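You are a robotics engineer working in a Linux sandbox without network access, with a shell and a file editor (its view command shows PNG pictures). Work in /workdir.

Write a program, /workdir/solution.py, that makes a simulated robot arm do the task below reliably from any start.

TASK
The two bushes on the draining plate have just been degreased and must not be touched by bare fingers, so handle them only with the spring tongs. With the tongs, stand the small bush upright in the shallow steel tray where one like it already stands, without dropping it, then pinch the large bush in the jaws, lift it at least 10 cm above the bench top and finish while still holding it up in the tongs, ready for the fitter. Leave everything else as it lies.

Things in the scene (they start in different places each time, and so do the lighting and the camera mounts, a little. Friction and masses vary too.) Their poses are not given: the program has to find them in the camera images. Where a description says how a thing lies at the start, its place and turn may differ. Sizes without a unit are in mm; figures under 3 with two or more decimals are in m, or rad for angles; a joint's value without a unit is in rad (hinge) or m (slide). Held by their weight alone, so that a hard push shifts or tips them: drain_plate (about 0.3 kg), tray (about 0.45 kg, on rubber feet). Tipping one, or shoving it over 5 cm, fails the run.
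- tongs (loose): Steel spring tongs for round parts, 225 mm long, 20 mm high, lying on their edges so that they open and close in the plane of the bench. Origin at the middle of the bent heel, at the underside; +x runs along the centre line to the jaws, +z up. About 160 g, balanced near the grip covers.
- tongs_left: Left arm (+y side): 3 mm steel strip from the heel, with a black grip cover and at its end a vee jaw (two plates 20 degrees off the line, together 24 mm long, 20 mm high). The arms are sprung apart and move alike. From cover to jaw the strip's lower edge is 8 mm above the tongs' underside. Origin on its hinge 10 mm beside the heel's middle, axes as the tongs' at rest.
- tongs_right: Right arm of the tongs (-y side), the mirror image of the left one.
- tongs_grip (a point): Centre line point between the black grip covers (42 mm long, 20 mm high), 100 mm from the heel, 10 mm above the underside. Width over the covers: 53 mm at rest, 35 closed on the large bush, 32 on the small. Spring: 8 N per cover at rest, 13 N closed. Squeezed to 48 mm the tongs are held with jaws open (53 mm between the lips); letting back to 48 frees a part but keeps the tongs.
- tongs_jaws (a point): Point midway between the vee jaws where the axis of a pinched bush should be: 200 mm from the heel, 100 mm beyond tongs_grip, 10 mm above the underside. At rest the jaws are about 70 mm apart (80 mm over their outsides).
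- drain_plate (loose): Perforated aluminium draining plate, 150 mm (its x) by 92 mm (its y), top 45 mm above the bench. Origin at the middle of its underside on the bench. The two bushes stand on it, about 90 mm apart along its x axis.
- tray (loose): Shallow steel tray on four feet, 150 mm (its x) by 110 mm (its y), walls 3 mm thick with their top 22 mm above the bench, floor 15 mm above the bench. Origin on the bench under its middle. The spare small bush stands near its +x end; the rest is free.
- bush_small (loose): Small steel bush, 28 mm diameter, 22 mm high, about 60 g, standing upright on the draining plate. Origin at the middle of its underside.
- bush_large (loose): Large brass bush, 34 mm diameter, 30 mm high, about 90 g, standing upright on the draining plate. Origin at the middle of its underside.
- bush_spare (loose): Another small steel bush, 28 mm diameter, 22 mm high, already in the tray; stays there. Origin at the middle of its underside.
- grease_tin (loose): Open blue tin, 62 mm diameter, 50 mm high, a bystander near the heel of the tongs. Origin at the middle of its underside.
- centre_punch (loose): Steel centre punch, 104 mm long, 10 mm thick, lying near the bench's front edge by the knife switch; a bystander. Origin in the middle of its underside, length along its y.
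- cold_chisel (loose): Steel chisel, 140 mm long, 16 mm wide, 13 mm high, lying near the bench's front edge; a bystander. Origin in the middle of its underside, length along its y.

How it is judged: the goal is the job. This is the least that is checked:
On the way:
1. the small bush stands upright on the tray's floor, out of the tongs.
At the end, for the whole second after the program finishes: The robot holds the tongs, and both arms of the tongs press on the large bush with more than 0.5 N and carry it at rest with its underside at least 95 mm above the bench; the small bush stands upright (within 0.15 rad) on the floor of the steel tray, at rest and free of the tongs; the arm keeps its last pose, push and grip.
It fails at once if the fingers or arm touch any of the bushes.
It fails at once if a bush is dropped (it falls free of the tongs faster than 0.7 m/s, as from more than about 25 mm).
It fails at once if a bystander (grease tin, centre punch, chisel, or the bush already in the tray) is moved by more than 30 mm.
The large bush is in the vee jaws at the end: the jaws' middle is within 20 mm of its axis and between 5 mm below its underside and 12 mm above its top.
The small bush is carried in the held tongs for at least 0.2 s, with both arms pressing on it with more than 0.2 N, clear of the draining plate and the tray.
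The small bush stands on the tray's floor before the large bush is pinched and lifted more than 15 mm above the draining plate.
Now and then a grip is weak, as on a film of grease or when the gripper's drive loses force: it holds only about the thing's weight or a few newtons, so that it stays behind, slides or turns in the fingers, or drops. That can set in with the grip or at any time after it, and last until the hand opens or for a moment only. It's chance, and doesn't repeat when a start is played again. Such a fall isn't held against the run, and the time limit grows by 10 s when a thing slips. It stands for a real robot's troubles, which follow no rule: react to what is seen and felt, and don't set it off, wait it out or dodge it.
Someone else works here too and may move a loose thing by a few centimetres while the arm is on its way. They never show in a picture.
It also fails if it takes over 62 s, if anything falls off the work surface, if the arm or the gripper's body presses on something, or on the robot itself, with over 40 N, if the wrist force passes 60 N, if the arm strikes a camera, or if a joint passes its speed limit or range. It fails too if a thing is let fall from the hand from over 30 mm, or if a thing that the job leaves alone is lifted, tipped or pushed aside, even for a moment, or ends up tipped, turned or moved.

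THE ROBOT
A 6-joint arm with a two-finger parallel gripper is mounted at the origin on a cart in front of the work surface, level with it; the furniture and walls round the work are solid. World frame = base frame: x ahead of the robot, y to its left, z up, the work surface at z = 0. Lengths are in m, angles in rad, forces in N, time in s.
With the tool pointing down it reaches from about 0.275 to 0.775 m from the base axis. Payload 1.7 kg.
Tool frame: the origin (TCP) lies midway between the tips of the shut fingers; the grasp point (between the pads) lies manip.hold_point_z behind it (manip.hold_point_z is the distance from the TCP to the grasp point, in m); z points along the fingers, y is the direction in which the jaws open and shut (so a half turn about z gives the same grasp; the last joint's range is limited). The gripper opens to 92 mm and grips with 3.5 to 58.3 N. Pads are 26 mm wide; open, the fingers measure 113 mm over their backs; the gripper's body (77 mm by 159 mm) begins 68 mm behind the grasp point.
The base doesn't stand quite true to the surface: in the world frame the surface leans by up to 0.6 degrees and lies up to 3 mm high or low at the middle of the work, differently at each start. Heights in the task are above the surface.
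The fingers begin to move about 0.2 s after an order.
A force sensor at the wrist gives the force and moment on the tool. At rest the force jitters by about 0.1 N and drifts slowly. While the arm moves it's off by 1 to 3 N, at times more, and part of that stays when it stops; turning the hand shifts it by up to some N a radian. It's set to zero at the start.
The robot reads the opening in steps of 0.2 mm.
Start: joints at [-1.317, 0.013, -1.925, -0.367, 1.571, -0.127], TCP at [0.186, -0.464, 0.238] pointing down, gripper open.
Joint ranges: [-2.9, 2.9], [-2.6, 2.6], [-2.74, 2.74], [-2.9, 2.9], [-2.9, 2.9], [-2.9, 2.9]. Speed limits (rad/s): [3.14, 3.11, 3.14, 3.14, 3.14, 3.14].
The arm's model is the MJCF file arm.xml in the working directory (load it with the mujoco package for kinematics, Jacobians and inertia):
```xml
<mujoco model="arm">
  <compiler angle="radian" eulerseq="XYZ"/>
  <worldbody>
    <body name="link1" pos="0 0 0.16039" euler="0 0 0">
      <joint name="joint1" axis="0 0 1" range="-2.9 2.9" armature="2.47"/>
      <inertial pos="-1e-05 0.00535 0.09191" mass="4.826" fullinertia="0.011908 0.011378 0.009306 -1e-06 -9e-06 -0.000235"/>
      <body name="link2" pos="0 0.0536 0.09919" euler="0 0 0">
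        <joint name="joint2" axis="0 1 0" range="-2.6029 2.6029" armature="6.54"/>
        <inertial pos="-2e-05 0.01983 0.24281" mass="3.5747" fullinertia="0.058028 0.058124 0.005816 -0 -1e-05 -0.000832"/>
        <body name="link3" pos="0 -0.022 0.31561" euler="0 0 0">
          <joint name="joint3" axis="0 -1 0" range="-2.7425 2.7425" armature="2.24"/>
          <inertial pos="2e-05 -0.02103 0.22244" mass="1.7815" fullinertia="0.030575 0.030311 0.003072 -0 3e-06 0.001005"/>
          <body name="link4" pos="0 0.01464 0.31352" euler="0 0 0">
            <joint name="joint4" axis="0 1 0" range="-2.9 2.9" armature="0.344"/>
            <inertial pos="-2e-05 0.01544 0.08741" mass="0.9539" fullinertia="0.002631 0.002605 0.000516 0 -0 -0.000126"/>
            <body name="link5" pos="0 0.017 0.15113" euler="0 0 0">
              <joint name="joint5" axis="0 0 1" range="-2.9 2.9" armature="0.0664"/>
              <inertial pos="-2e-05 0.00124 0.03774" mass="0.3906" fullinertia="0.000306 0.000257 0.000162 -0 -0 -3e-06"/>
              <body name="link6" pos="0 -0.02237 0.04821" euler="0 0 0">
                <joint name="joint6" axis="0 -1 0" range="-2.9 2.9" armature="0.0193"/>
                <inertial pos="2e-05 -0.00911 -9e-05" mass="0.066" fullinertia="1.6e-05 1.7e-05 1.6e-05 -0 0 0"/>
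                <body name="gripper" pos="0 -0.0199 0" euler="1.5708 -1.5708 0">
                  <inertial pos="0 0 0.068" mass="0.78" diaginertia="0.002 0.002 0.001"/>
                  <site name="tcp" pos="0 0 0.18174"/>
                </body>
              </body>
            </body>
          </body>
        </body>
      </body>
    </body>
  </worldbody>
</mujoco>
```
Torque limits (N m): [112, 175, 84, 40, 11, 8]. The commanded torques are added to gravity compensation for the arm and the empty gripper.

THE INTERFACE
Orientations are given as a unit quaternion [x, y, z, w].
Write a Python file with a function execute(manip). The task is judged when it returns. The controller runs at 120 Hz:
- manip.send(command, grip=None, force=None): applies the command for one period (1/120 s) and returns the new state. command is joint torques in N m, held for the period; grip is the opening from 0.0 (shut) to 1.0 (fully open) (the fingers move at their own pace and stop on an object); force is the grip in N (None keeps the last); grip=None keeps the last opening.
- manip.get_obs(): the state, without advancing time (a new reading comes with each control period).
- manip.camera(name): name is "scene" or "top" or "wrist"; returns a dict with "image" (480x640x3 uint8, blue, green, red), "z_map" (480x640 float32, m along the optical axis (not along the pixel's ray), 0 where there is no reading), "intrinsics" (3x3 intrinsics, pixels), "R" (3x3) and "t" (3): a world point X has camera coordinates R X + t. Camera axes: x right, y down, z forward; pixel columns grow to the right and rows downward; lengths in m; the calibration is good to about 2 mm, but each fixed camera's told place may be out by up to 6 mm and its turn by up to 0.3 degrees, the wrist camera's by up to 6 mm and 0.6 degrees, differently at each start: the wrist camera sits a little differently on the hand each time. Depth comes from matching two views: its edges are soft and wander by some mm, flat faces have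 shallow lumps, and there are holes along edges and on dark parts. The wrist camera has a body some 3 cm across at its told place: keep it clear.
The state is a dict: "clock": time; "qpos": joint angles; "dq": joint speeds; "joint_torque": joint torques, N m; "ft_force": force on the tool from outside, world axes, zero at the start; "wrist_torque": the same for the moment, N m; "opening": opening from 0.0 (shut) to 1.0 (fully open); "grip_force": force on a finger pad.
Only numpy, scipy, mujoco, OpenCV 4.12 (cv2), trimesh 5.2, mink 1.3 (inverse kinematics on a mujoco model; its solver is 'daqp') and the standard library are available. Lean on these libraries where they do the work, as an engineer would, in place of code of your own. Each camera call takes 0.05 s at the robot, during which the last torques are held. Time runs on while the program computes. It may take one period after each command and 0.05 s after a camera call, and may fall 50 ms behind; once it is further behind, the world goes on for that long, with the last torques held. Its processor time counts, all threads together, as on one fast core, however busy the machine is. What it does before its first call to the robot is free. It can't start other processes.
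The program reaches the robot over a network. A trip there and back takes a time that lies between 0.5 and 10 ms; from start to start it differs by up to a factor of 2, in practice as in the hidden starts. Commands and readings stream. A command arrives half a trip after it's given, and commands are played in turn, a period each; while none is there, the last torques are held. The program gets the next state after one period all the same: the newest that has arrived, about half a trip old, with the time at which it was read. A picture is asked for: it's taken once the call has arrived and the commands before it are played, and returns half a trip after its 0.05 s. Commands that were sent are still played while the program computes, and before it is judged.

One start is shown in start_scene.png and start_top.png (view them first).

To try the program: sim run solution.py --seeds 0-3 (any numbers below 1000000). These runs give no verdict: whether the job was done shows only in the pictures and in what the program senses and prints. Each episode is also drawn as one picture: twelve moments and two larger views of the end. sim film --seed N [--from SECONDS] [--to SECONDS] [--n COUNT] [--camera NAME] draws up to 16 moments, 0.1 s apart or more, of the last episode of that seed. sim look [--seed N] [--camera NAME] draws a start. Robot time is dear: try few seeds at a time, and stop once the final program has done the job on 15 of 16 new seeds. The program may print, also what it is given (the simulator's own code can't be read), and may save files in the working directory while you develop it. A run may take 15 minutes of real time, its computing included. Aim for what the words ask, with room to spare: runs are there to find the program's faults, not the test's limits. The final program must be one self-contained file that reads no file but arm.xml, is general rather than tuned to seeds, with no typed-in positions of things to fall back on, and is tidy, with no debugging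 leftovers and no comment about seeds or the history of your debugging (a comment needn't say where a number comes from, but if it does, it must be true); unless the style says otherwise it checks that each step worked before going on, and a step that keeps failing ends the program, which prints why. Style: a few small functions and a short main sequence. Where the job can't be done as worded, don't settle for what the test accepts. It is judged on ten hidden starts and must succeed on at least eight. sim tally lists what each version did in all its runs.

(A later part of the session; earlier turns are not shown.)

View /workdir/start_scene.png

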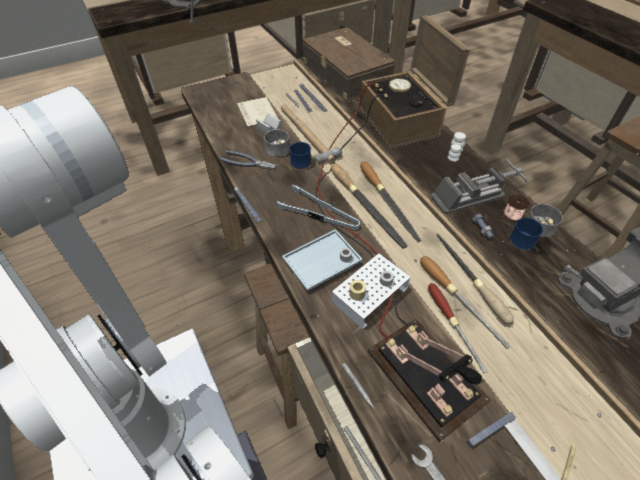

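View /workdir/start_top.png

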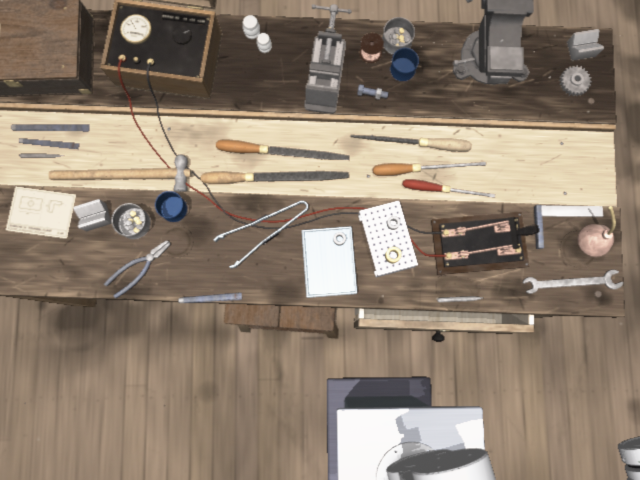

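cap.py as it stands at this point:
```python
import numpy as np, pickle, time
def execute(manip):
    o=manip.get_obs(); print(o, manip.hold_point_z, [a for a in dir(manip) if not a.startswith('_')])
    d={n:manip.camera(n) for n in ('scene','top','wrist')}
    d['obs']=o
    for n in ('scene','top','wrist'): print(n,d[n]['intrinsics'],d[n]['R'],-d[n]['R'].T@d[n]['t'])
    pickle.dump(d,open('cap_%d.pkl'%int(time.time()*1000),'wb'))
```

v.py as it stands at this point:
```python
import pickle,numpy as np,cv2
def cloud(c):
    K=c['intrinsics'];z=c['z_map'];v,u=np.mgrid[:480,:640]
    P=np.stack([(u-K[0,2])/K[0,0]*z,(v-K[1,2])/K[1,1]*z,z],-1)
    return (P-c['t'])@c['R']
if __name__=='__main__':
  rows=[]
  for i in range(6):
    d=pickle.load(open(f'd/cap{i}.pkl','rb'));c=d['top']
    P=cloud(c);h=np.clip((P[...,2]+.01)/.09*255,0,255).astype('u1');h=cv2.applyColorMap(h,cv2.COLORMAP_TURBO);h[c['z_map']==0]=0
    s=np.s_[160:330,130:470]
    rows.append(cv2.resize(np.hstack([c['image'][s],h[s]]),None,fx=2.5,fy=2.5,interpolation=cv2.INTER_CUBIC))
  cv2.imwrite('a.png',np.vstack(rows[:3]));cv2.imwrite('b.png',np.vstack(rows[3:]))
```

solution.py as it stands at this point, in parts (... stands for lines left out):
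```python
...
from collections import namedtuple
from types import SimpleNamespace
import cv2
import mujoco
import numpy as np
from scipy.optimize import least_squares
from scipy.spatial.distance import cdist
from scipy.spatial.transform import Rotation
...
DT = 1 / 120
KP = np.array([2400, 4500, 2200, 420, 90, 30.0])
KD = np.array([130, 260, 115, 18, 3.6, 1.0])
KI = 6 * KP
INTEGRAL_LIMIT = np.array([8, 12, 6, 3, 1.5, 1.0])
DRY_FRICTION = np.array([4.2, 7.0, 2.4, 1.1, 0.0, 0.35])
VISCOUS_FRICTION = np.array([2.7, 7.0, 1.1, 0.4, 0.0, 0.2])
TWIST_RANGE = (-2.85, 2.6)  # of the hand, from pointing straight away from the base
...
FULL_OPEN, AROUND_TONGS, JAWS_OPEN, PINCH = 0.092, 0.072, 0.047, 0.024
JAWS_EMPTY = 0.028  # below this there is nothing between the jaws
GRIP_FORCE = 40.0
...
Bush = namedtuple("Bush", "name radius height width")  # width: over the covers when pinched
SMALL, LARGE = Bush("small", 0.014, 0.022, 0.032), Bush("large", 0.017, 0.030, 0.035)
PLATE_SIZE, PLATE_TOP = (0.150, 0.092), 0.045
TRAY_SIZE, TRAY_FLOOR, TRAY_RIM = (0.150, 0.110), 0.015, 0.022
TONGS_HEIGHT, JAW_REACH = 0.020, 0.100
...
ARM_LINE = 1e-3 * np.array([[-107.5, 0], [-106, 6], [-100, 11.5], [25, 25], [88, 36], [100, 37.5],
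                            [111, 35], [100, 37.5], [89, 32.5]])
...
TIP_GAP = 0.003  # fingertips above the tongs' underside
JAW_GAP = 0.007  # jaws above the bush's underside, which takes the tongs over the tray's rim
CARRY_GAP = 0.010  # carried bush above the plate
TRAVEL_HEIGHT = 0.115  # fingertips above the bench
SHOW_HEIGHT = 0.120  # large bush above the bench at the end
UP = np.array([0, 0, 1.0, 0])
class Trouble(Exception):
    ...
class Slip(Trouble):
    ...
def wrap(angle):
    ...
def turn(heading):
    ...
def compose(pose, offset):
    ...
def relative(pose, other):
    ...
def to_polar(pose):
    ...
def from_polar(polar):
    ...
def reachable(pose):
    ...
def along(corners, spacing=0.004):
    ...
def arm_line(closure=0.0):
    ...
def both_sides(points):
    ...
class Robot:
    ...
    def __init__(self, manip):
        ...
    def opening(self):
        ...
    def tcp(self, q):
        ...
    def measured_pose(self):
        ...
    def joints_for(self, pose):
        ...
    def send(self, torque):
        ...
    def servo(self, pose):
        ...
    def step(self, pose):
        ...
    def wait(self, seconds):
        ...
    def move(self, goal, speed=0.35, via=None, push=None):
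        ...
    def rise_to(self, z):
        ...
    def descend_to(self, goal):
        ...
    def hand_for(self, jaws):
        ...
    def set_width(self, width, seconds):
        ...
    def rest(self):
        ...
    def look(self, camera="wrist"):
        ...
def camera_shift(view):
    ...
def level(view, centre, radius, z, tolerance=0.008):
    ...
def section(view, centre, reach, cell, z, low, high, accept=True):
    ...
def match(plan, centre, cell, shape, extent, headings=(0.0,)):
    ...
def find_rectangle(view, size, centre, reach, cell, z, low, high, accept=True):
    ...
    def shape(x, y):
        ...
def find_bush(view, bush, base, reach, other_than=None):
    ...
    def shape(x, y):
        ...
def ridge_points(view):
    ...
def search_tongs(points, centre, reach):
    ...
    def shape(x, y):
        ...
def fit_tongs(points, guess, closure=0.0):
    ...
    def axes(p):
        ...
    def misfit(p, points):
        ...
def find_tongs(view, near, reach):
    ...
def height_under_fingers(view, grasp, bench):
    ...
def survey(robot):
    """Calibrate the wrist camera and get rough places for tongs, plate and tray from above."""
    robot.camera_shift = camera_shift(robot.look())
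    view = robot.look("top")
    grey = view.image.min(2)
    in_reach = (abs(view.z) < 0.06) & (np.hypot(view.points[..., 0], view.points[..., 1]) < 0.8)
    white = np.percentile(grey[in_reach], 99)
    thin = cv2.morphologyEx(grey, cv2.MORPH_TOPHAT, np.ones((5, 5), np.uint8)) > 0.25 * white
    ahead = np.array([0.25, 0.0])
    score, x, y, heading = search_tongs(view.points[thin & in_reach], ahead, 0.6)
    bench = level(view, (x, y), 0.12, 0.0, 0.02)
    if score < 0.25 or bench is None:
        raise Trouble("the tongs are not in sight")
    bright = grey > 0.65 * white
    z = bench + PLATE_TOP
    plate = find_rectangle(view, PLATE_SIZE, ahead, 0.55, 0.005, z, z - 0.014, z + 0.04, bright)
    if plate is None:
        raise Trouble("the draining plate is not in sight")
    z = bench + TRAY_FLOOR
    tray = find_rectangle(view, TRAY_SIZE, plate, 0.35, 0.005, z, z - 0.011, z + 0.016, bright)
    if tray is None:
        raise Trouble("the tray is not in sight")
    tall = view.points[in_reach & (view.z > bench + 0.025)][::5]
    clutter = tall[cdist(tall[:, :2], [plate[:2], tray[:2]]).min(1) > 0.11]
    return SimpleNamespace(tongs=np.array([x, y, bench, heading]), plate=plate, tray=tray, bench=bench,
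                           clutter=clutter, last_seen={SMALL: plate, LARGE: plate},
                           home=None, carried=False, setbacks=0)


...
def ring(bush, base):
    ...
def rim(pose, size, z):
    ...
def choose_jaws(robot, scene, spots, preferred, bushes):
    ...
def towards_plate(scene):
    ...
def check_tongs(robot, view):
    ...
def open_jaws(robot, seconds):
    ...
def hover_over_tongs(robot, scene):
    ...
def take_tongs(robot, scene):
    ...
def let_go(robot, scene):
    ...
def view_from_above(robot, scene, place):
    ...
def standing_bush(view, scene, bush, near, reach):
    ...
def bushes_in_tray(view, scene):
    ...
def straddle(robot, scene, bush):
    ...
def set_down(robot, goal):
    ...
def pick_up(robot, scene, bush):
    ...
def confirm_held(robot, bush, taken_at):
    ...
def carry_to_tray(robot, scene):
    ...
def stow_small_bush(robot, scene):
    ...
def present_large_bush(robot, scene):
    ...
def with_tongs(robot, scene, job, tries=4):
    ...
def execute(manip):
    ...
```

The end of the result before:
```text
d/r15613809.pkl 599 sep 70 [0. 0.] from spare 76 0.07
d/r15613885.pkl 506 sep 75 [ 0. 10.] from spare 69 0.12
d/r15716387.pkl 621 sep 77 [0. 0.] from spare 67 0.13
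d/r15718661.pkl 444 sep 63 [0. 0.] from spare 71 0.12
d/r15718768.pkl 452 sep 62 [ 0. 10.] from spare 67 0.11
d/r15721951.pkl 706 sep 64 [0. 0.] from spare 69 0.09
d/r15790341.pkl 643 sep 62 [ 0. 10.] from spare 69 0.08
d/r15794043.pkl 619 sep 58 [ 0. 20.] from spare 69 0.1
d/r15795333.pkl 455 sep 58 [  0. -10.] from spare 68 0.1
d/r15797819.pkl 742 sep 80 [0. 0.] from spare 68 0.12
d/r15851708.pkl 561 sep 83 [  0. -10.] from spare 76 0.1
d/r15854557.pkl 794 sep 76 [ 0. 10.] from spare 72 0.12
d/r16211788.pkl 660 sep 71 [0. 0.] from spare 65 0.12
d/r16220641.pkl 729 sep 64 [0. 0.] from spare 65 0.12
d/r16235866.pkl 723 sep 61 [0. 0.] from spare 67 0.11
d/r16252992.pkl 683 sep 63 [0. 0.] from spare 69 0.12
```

```bash
cd /workdir; sim run solution.py --seeds 100-107; sim run solution.py --seeds 108-115
```

```text
seed 100: ran (23.04 s, 0.56 s of it while the program computed)
  peaks (forces smoothed over 0.04 s; joint_speed as a share of its limit): {'wrist_N': 3.42, 'joint_speed': 0.46}
  printed:
    Done: the small bush was stood in the tray and the large one is held up.
seed 101: ran (23.38 s, 0.65 s of it while the program computed)
  peaks (forces smoothed over 0.04 s; joint_speed as a share of its limit): {'wrist_N': 3.46, 'joint_speed': 0.41}
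  printed:
    Done: the small bush was stood in the tray and the large one is held up.
seed 102: ran (22.71 s, 0.55 s of it while the program computed)
  peaks (forces smoothed over 0.04 s; joint_speed as a share of its limit): {'wrist_N': 3.32, 'joint_speed': 0.65}; upsets: ['tongs was moved 26 mm at 2.2 s']
  printed:
    Done: the small bush was stood in the tray and the large one is held up.
seed 103: ran (22.57 s, 0.59 s of it while the program computed)
  peaks (forces smoothed over 0.04 s; joint_speed as a share of its limit): {'wrist_N': 3.33, 'joint_speed': 0.52}; upsets: ['tongs was moved 18 mm at 2.5 s']
  printed:
    Done: the small bush was stood in the tray and the large one is held up.
seed 104: ran (22.88 s, 0.65 s of it while the program computed)
  peaks (forces smoothed over 0.04 s; joint_speed as a share of its limit): {'wrist_N': 3.39, 'joint_speed': 0.47}
  printed:
    Done: the small bush was stood in the tray and the large one is held up.
seed 105: ran (23.75 s, 0.69 s of it while the program computed)
  peaks (forces smoothed over 0.04 s; joint_speed as a share of its limit): {'wrist_N': 3.82, 'joint_speed': 0.51}; upsets: ['tongs was moved 29 mm at 2.8 s']
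  printed:
    Done: the small bush was stood in the tray and the large one is held up.
seed 106: ran (22.86 s, 0.54 s of it while the program computed)
  peaks (forces smoothed over 0.04 s; joint_speed as a share of its limit): {'wrist_N': 3.33, 'joint_speed': 0.58}
  printed:
    Done: the small bush was stood in the tray and the large one is held up.
seed 107: ran (23.97 s, 0.69 s of it while the program computed)
  peaks (forces smoothed over 0.04 s; joint_speed as a share of its limit): {'wrist_N': 3.34, 'joint_speed': 0.65}
  printed:
    Done: the small bush was stood in the tray and the large one is held up.
seed 100 drawn, picture: /workdir/pics/film_32_100.png
seed 101 drawn, picture: /workdir/pics/film_32_101.png
seed 102 drawn, picture: /workdir/pics/film_32_102.png
seed 103 drawn, picture: /workdir/pics/film_32_103.png
seed 104 drawn, picture: /workdir/pics/film_32_104.png
seed 105 drawn, picture: /workdir/pics/film_32_105.png
seed 106 drawn, picture: /workdir/pics/film_32_106.png
seed 107 drawn, picture: /workdir/pics/film_32_107.png
8 run
seed 108: ran (22.92 s, 0.76 s of it while the program computed)
  peaks (forces smoothed over 0.04 s; joint_speed as a share of its limit): {'wrist_N': 3.34, 'joint_speed': 0.54}; upsets: ['tongs was moved 27 mm at 2.7 s']
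  printed:
    Done: the small bush was stood in the tray and the large one is held up.
seed 109: ran (23.24 s, 0.61 s of it while the program computed)
  peaks (forces smoothed over 0.04 s; joint_speed as a share of its limit): {'wrist_N': 3.31, 'joint_speed': 0.52}
  printed:
    Done: the small bush was stood in the tray and the large one is held up.
seed 110: ran (22.85 s, 0.57 s of it while the program computed)
  peaks (forces smoothed over 0.04 s; joint_speed as a share of its limit): {'wrist_N': 3.48, 'joint_speed': 0.44}
  printed:
    Done: the small bush was stood in the tray and the large one is held up.
seed 111: ran (25.32 s, 0.63 s of it while the program computed)
  peaks (forces smoothed over 0.04 s; joint_speed as a share of its limit): {'wrist_N': 3.3, 'joint_speed': 0.65}
  printed:
    Done: the small bush was stood in the tray and the large one is held up.
seed 112: ran (23.2 s, 0.73 s of it while the program computed)
  peaks (forces smoothed over 0.04 s; joint_speed as a share of its limit): {'wrist_N': 3.33, 'joint_speed': 0.41}
  printed:
    Done: the small bush was stood in the tray and the large one is held up.
seed 113: ran (23.19 s, 0.58 s of it while the program computed)
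  peaks (forces smoothed over 0.04 s; joint_speed as a share of its limit): {'wrist_N': 3.37, 'joint_speed': 0.55}
  printed:
    Done: the small bush was stood in the tray and the large one is held up.
seed 114: ran (24.04 s, 0.68 s of it while the program computed)
  peaks (forces smoothed over 0.04 s; joint_speed as a share of its limit): {'wrist_N': 3.34, 'joint_speed': 0.65}
  printed:
    Done: the small bush was stood in the tray and the large one is held up.
seed 115: ran (23.16 s, 0.61 s of it while the program computed)
  peaks (forces smoothed over 0.04 s; joint_speed as a share of its limit): {'wrist_N': 3.48, 'joint_speed': 0.42}
  printed:
    Done: the small bush was stood in the tray and the large one is held up.
seed 108 drawn, picture: /workdir/pics/film_40_108.png
seed 109 drawn, picture: /workdir/pics/film_40_109.png
seed 110 drawn, picture: /workdir/pics/film_40_110.png
seed 111 drawn, picture: /workdir/pics/film_40_111.png
seed 112 drawn, picture: /workdir/pics/film_40_112.png
seed 113 drawn, picture: /workdir/pics/film_40_113.png
seed 114 drawn, picture: /workdir/pics/film_40_114.png
seed 115 drawn, picture: /workdir/pics/film_40_115.png
8 run
```

```bash
cd /workdir; python - <<'E'
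import cv2,glob,numpy as np
T=[]
for s in range(100,116):
    im=cv2.imread(glob.glob(f'pics/film_*_{s}.png')[0])[675:,:600].copy();cv2.putText(im,str(s),(10,440),0,1,(0,255,255),2);T.append(cv2.resize(im,(480,360),interpolation=cv2.INTER_AREA))
cv2.imwrite('a.png',np.vstack([np.hstack(T[i:i+4]) for i in range(0,16,4)]))
E
sim tally; grep -n -i -E "seed|debug|pickle" solution.py; wc -l solution.py; awk 'length>110' solution.py
```

View /workdir/a.png

View /workdir/pics/film_40_111.png

```text
version 1, cap.py: 6 runs, on seeds 0-5; peak wrist force 0 N, highest fall 0 mm, largest shift of a thing to be left alone 14 mm
version 2, e1.py: 2 runs, on seeds 0-1; peak wrist force 17 N, highest fall 0 mm, largest shift of a thing to be left alone 13 mm
version 3, dev.py: 12 runs, on seeds 0-11; peak wrist force 4 N, highest fall 1 mm, largest shift of a thing to be left alone 13 mm
version 4, dev.py: 4 runs, on seeds 20-23; peak wrist force 9 N, highest fall 47 mm, largest shift of a thing to be left alone 13 mm
version 5, solution.py as it stands: 16 runs, on seeds 100-115; peak wrist force 4 N, highest fall 1 mm, largest shift of a thing to be left alone 13 mm
725 solution.py
        duration = max(0.25, 1.9 * length / speed, 2 * np.sqrt(length), travel[3] * (0.9 if via is None else 1.2))
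```

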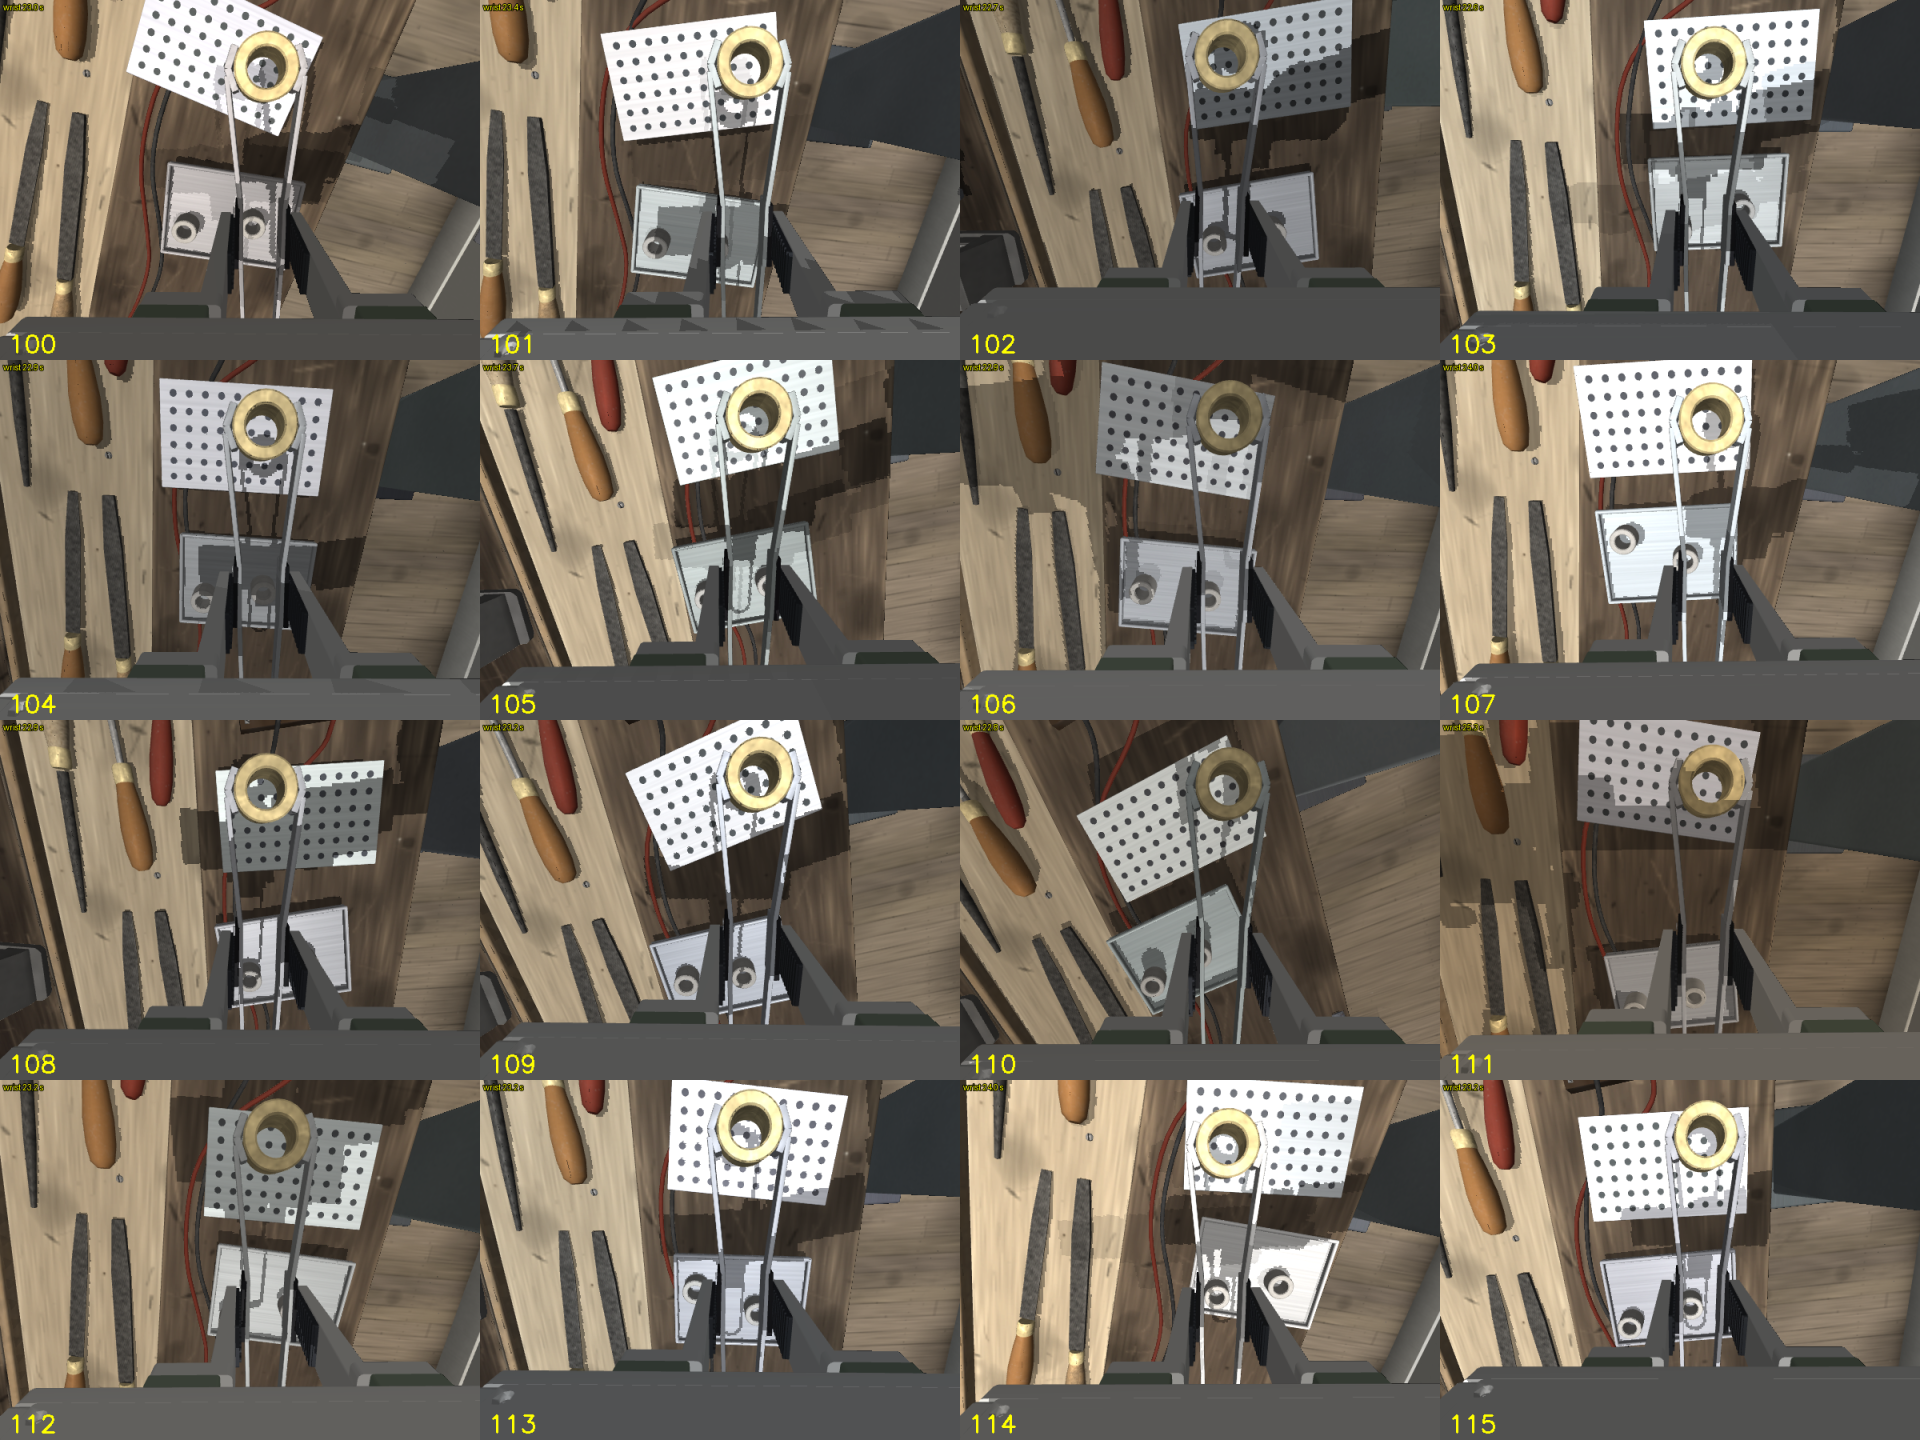

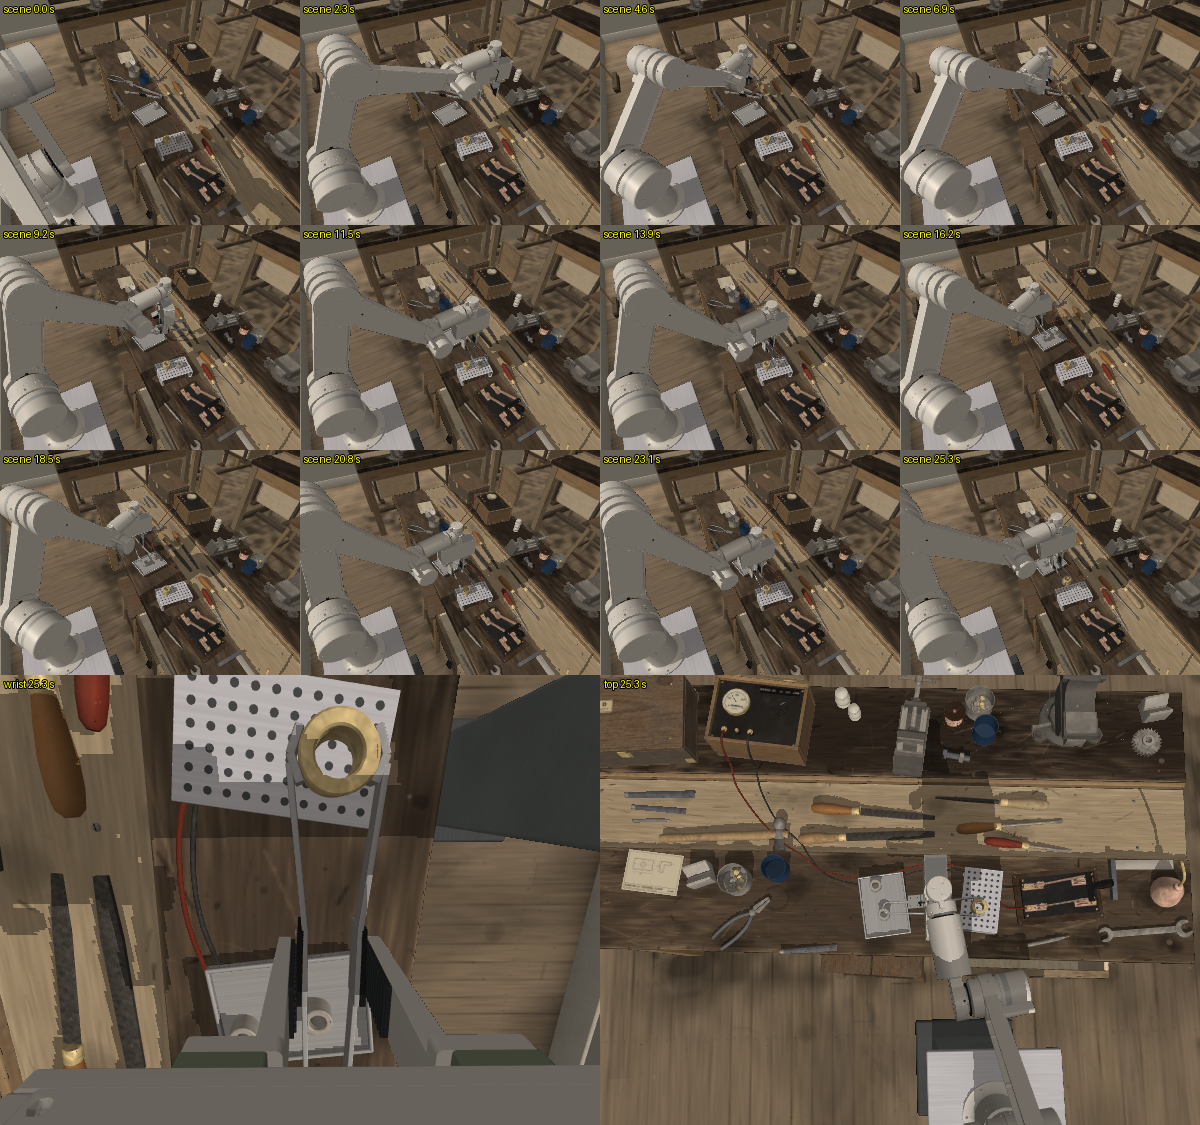

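```bash
cd /workdir; sim run cap.py --seeds 111 >/dev/null; mv cap_*.pkl d/cap111.pkl; cat > t9.py <<'E'
import pickle,numpy as np,cv2,solution as S
exec(open('t6.py').read().split('for f in')[0].split('\n',1)[1])
c=pickle.load(open('d/cap111.pkl','rb'));S.survey(S.Robot(M(c['obs'],c)))
g=c['top']['image'].min(2);cv2.imwrite('a.png',cv2.resize(np.hstack([c['top']['image'],cv2.applyColorMap(g,cv2.COLORMAP_TURBO)]),None,fx=1.5,fy=1.5))
E
python t9.py
```

View /workdir/a.png

```text
0.82/0.22/0.42 [0.55  0.414 2.304]  0.72/0.21/0.00 [0.5   0.015 3.002]  0.87/0.33/0.00 [0.5   0.245 0.   ]
```

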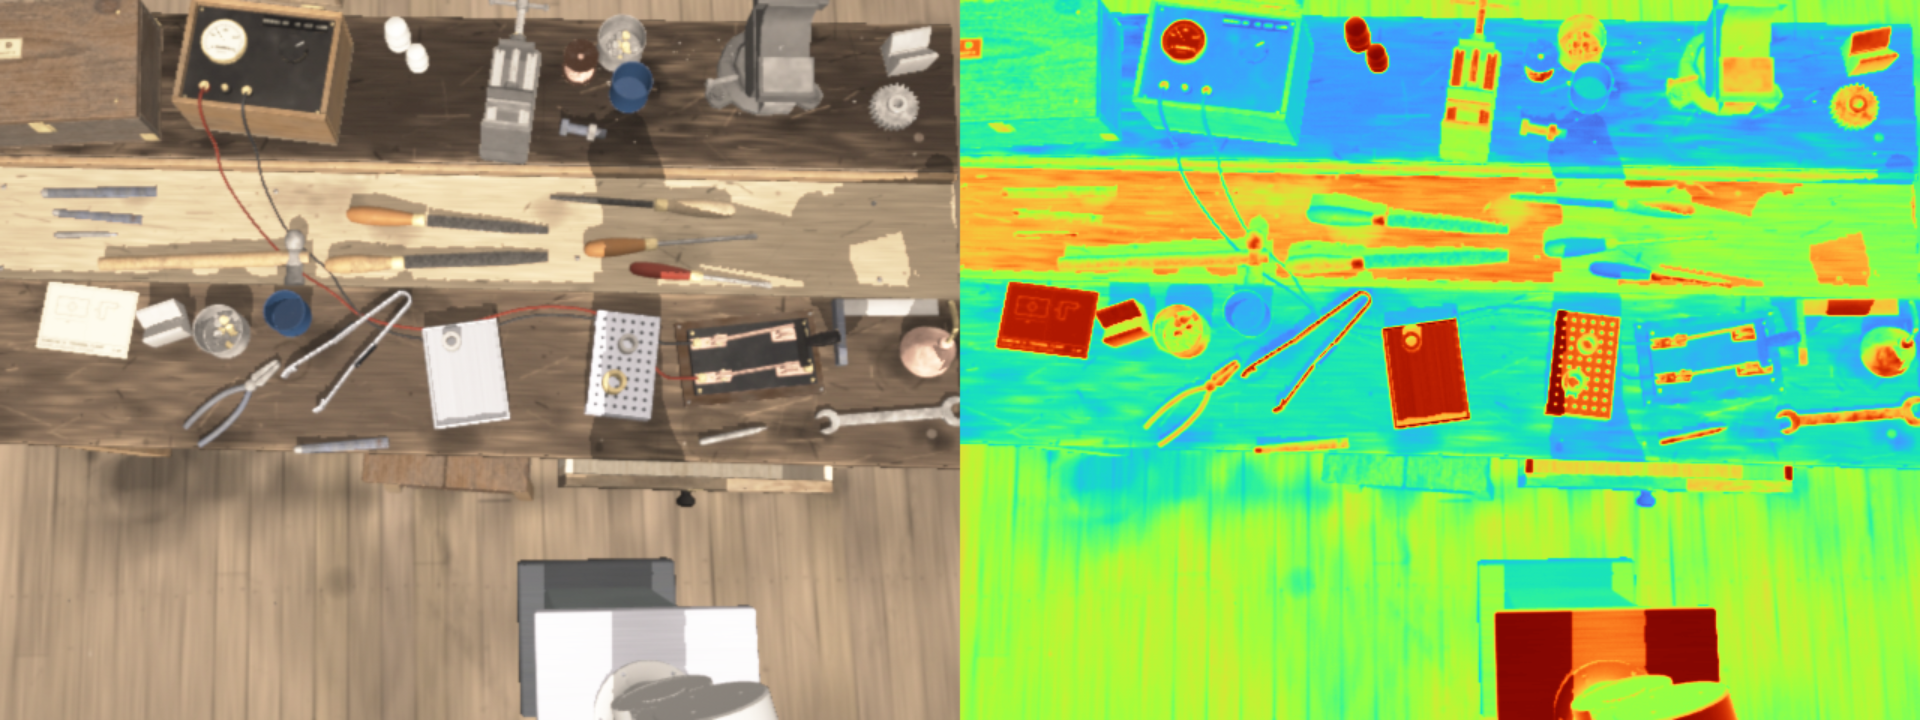

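```bash
cd /workdir; cat > t10.py <<'E'
import pickle,glob,numpy as np,cv2,types,copy
from v import cloud
exec(open('t6.py').read().split('m0=')[0].split('True)')[1])
src=open('solution.py').read()
def load(th):
    m=types.ModuleType('s');exec(src.replace('grey > 0.65 * white','grey > %g * white'%th),m.__dict__)
    f=m.match;m.sc=[]
    def g(*a):r=f(*a);m.sc.append(r[0]);return r
    m.match=g;return m
D=[]
for f in sorted(glob.glob('d/r*.pkl')):
    L,C,ev=pickle.load(open(f,'rb'));D.append((C[0][2],C[0][1],C[1][1]))
c=pickle.load(open('d/cap111.pkl','rb'));D.append((c['obs'],c['wrist'],c['top']))
A=load(.65);ref=[A.survey(A.Robot(M(o,{'wrist':w,'top':t}))) for o,w,t in D]
for th in(.65,.45,.4):
  m=load(th)
  for name in('none','plate','tray','tongs'):
    bad=0;sc=[];err=0
    for (o,w,t),r in zip(D,ref):
        t=dict(t)
        if name!='none' and not(name=='plate' and t['image'] is c['top']['image']):
            P=cloud(t);t['image']=(t['image']*np.where(abs(P[...,1]-getattr(r,name)[1])<.08,.55,1)[...,None]).astype('u1')
        m.sc.clear()
        try:
            s=m.survey(m.Robot(M(o,{'wrist':w,'top':t})));e=max(np.linalg.norm((getattr(s,k)-getattr(r,k))[:2]) for k in('tongs','plate','tray'));bad+=e>.02;err=max(err,e);sc.append(list(m.sc))
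        except m.Trouble:bad+=1
    print(th,name,'bad',bad,'of',len(D),'err %.3f'%err,np.min(sc,0).round(2) if sc else '')
E
python t10.py
```

```text
0.65 none bad 0 of 17 err 0.000 [0.61 0.72 0.75]
0.65 plate bad 16 of 17 err 0.000 [0.82 0.72 0.87]
0.65 tray bad 17 of 17 err 0.221 [0.64 0.73 0.35]
0.65 tongs bad 0 of 17 err 0.007 [0.35 0.72 0.75]
0.45 none bad 0 of 17 err 0.005 [0.61 0.78 0.8 ]
0.45 plate bad 0 of 17 err 0.005 [0.61 0.61 0.8 ]
0.45 tray bad 0 of 17 err 0.005 [0.61 0.78 0.73]
0.45 tongs bad 0 of 17 err 0.007 [0.35 0.78 0.8 ]
0.4 none bad 0 of 17 err 0.005 [0.61 0.78 0.79]
0.4 plate bad 0 of 17 err 0.005 [0.61 0.68 0.79]
0.4 tray bad 0 of 17 err 0.005 [0.61 0.78 0.76]
0.4 tongs bad 0 of 17 err 0.007 [0.35 0.78 0.79]
```

```bash
cd /workdir; python - <<'E'
s=open('solution.py').read()
s=s.replace("    bright = grey > 0.65 * white\n","    bright = grey > 0.4 * white  # bare metal, even in the arm's shadow\n")
s=s.replace("        duration = max(0.25, 1.9 * length / speed, 2 * np.sqrt(length), travel[3] * (0.9 if via is None else 1.2))\n","        twist_time = travel[3] * (0.9 if via is None else 1.2)\n        duration = max(0.25, 1.9 * length / speed, 2 * np.sqrt(length), twist_time)\n")
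open('solution.py','w').write(s)
E
(sim run solution.py --seeds 200-207; sim run solution.py --seeds 208-215) | grep -v -E "drawn|printed"; sim tally solution.py
python - <<'E'
import cv2,glob,numpy as np
T=[]
for s in range(200,216):
    im=cv2.imread(glob.glob(f'pics/film_*_{s}.png')[0])[675:,:600].copy();cv2.putText(im,str(s),(10,440),0,1,(0,255,255),2);T.append(cv2.resize(im,(480,360),interpolation=cv2.INTER_AREA))
cv2.imwrite('a.png',np.vstack([np.hstack(T[i:i+4]) for i in range(0,16,4)]))
E
```

View /workdir/a.png

```text
seed 200: ran (23.05 s, 0.57 s of it while the program computed)
  peaks (forces smoothed over 0.04 s; joint_speed as a share of its limit): {'wrist_N': 3.47, 'joint_speed': 0.51}
    Done: the small bush was stood in the tray and the large one is held up.
seed 201: ran (22.64 s, 0.51 s of it while the program computed)
  peaks (forces smoothed over 0.04 s; joint_speed as a share of its limit): {'wrist_N': 3.34, 'joint_speed': 0.6}
    Done: the small bush was stood in the tray and the large one is held up.
seed 202: ran (22.64 s, 0.62 s of it while the program computed)
  peaks (forces smoothed over 0.04 s; joint_speed as a share of its limit): {'wrist_N': 3.31, 'joint_speed': 0.49}
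    Done: the small bush was stood in the tray and the large one is held up.
seed 203: ran (25.16 s, 0.75 s of it while the program computed)
  peaks (forces smoothed over 0.04 s; joint_speed as a share of its limit): {'wrist_N': 3.39, 'joint_speed': 0.65}; upsets: ['tongs was moved 23 mm at 2.4 s']
    Done: the small bush was stood in the tray and the large one is held up.
seed 204: ran (22.82 s, 0.66 s of it while the program computed)
  peaks (forces smoothed over 0.04 s; joint_speed as a share of its limit): {'wrist_N': 3.4, 'joint_speed': 0.44}
    Done: the small bush was stood in the tray and the large one is held up.
seed 205: ran (24.12 s, 0.69 s of it while the program computed)
  peaks (forces smoothed over 0.04 s; joint_speed as a share of its limit): {'wrist_N': 3.48, 'joint_speed': 0.65}; upsets: ['tongs was moved 21 mm at 2.2 s']
    Done: the small bush was stood in the tray and the large one is held up.
seed 206: ran (22.87 s, 0.59 s of it while the program computed)
  peaks (forces smoothed over 0.04 s; joint_speed as a share of its limit): {'wrist_N': 3.3, 'joint_speed': 0.48}; upsets: ['tongs was moved 22 mm at 3.1 s']
    Done: the small bush was stood in the tray and the large one is held up.
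seed 207: ran (22.9 s, 0.57 s of it while the program computed)
  peaks (forces smoothed over 0.04 s; joint_speed as a share of its limit): {'wrist_N': 3.41, 'joint_speed': 0.64}; upsets: ['tongs was moved 16 mm at 2.1 s']
    Done: the small bush was stood in the tray and the large one is held up.
8 run
seed 208: ran (22.97 s, 0.59 s of it while the program computed)
  peaks (forces smoothed over 0.04 s; joint_speed as a share of its limit): {'wrist_N': 3.53, 'joint_speed': 0.42}
    Done: the small bush was stood in the tray and the large one is held up.
seed 209: ran (23.08 s, 0.66 s of it while the program computed)
  peaks (forces smoothed over 0.04 s; joint_speed as a share of its limit): {'wrist_N': 3.39, 'joint_speed': 0.42}
    Done: the small bush was stood in the tray and the large one is held up.
seed 210: ran (22.71 s, 0.6 s of it while the program computed)
  peaks (forces smoothed over 0.04 s; joint_speed as a share of its limit): {'wrist_N': 6.12, 'joint_speed': 0.51}; upsets: ['tongs was moved 23 mm at 2.6 s']
    Done: the small bush was stood in the tray and the large one is held up.
seed 211: ran (22.78 s, 0.68 s of it while the program computed)
  peaks (forces smoothed over 0.04 s; joint_speed as a share of its limit): {'wrist_N': 3.52, 'joint_speed': 0.52}; upsets: ['tongs was moved 22 mm at 2.7 s']
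    Done: the small bush was stood in the tray and the large one is held up.
seed 212: ran (23.12 s, 0.65 s of it while the program computed)
  peaks (forces smoothed over 0.04 s; joint_speed as a share of its limit): {'wrist_N': 3.34, 'joint_speed': 0.65}
    Done: the small bush was stood in the tray and the large one is held up.
seed 213: ran (23.5 s, 0.62 s of it while the program computed)
  peaks (forces smoothed over 0.04 s; joint_speed as a share of its limit): {'wrist_N': 3.35, 'joint_speed': 0.46}
    Done: the small bush was stood in the tray and the large one is held up.
seed 214: ran (24.37 s, 0.62 s of it while the program computed)
  peaks (forces smoothed over 0.04 s; joint_speed as a share of its limit): {'wrist_N': 3.37, 'joint_speed': 0.65}; upsets: ['tongs was moved 24 mm at 2.1 s']
    Done: the small bush was stood in the tray and the large one is held up.
seed 215: ran (23.92 s, 0.59 s of it while the program computed)
  peaks (forces smoothed over 0.04 s; joint_speed as a share of its limit): {'wrist_N': 3.3, 'joint_speed': 0.43}; upsets: ['tongs was moved 25 mm at 2.6 s']
    Done: the small bush was stood in the tray and the large one is held up.
8 run
version 1, cap.py: 7 runs, on seeds 0-5,111; peak wrist force 0 N, highest fall 0 mm, largest shift of a thing to be left alone 14 mm
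version 2, e1.py: 2 runs, on seeds 0-1; peak wrist force 17 N, highest fall 0 mm, largest shift of a thing to be left alone 13 mm
version 3, dev.py: 12 runs, on seeds 0-11; peak wrist force 4 N, highest fall 1 mm, largest shift of a thing to be left alone 13 mm
version 4, dev.py: 4 runs, on seeds 20-23; peak wrist force 9 N, highest fall 47 mm, largest shift of a thing to be left alone 13 mm
version 5, solution.py: 16 runs, on seeds 100-115; peak wrist force 4 N, highest fall 1 mm, largest shift of a thing to be left alone 13 mm
version 6, solution.py as it stands: 16 runs, on seeds 200-215; peak wrist force 6 N, highest fall 1 mm, largest shift of a thing to be left alone 14 mm
```

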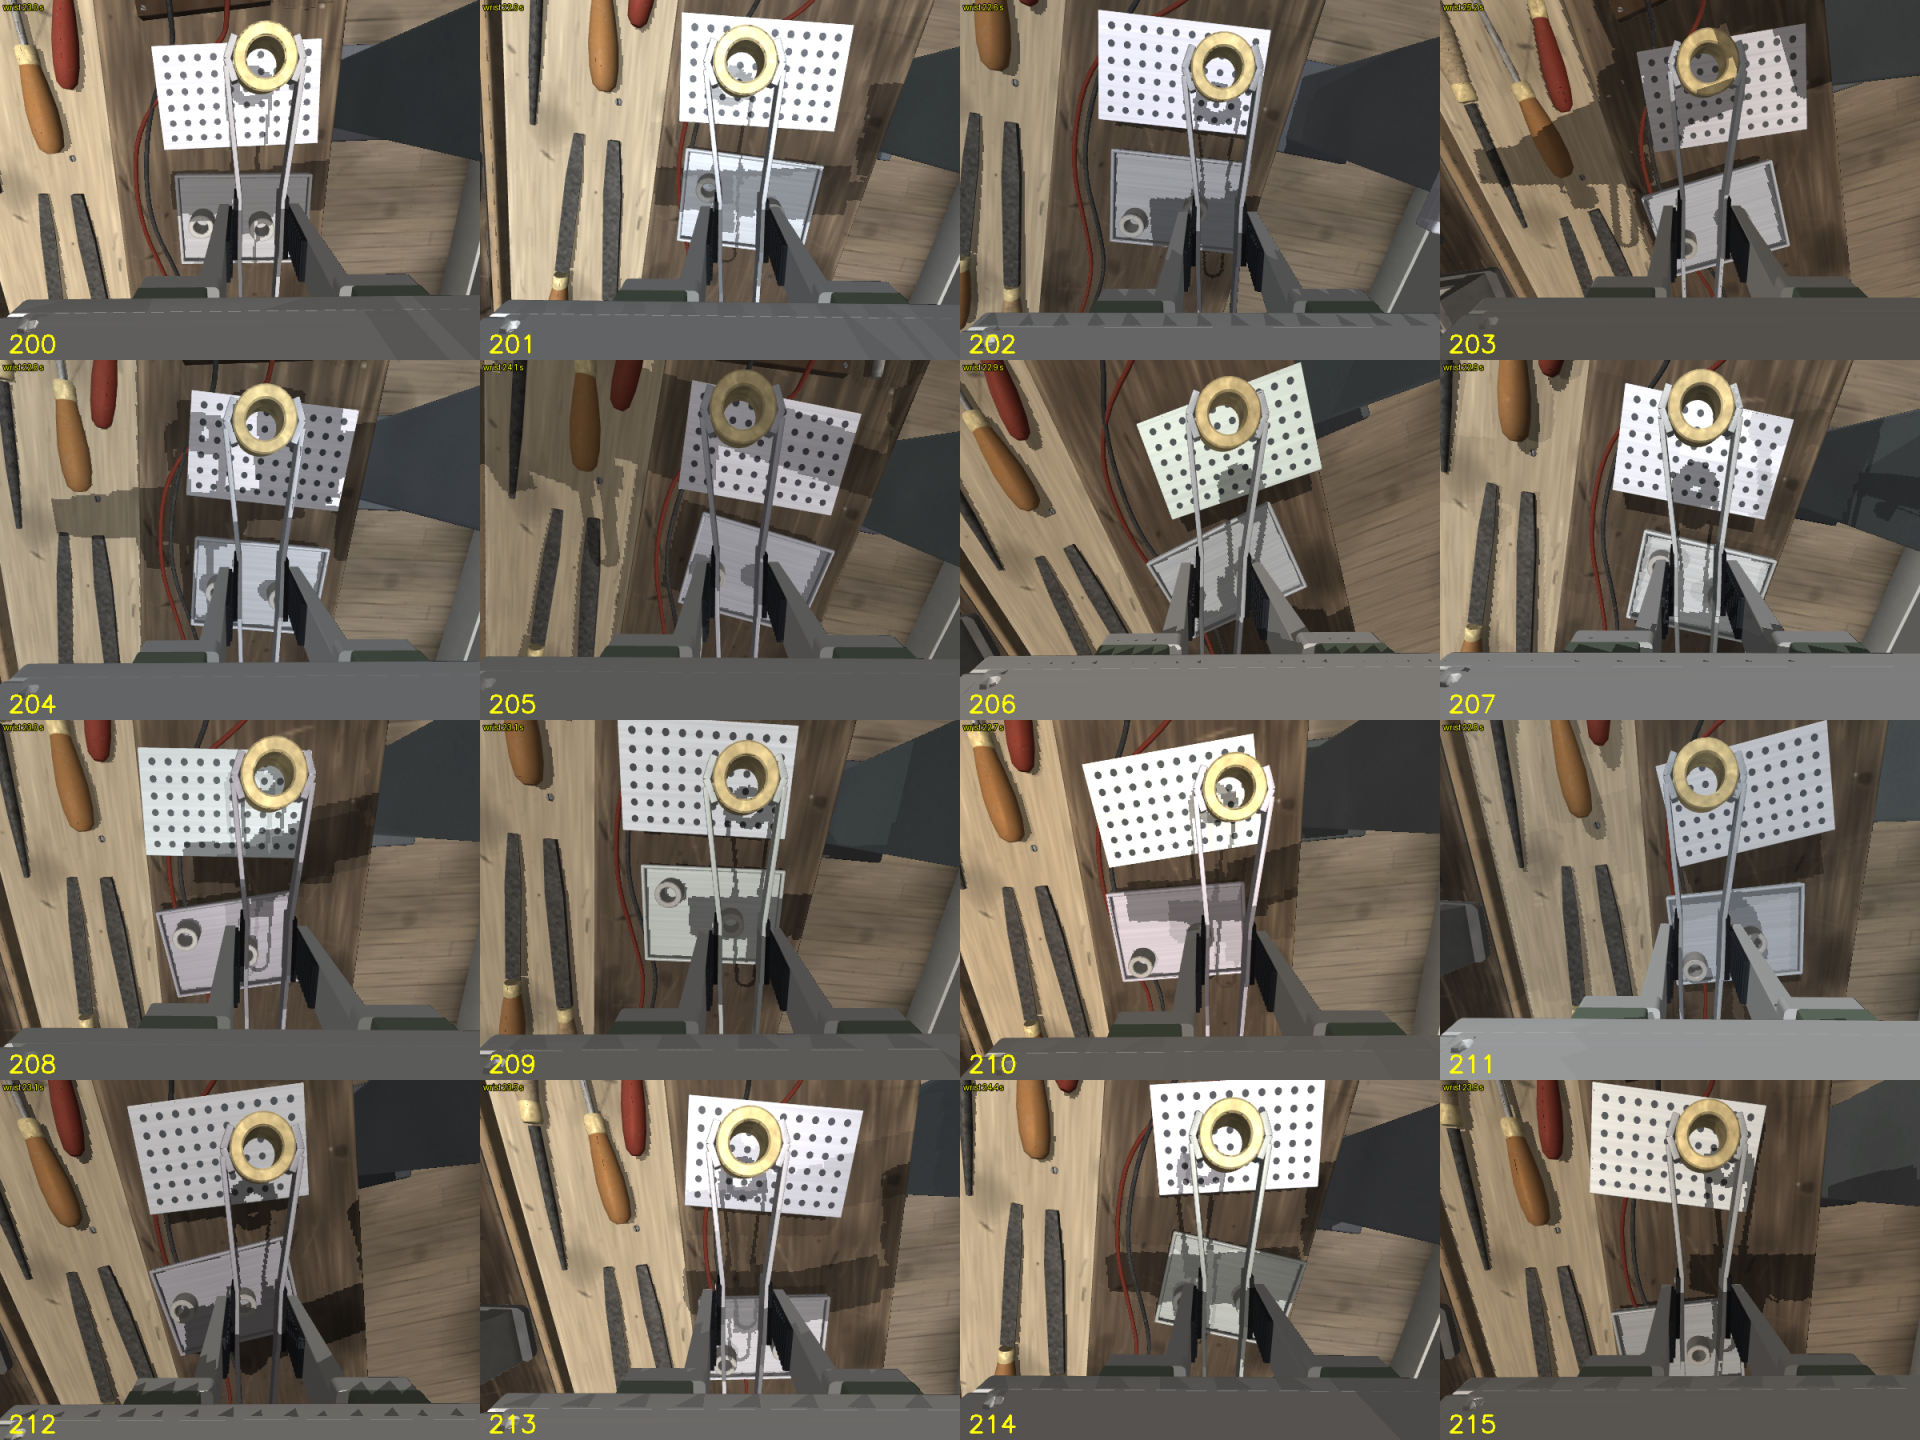

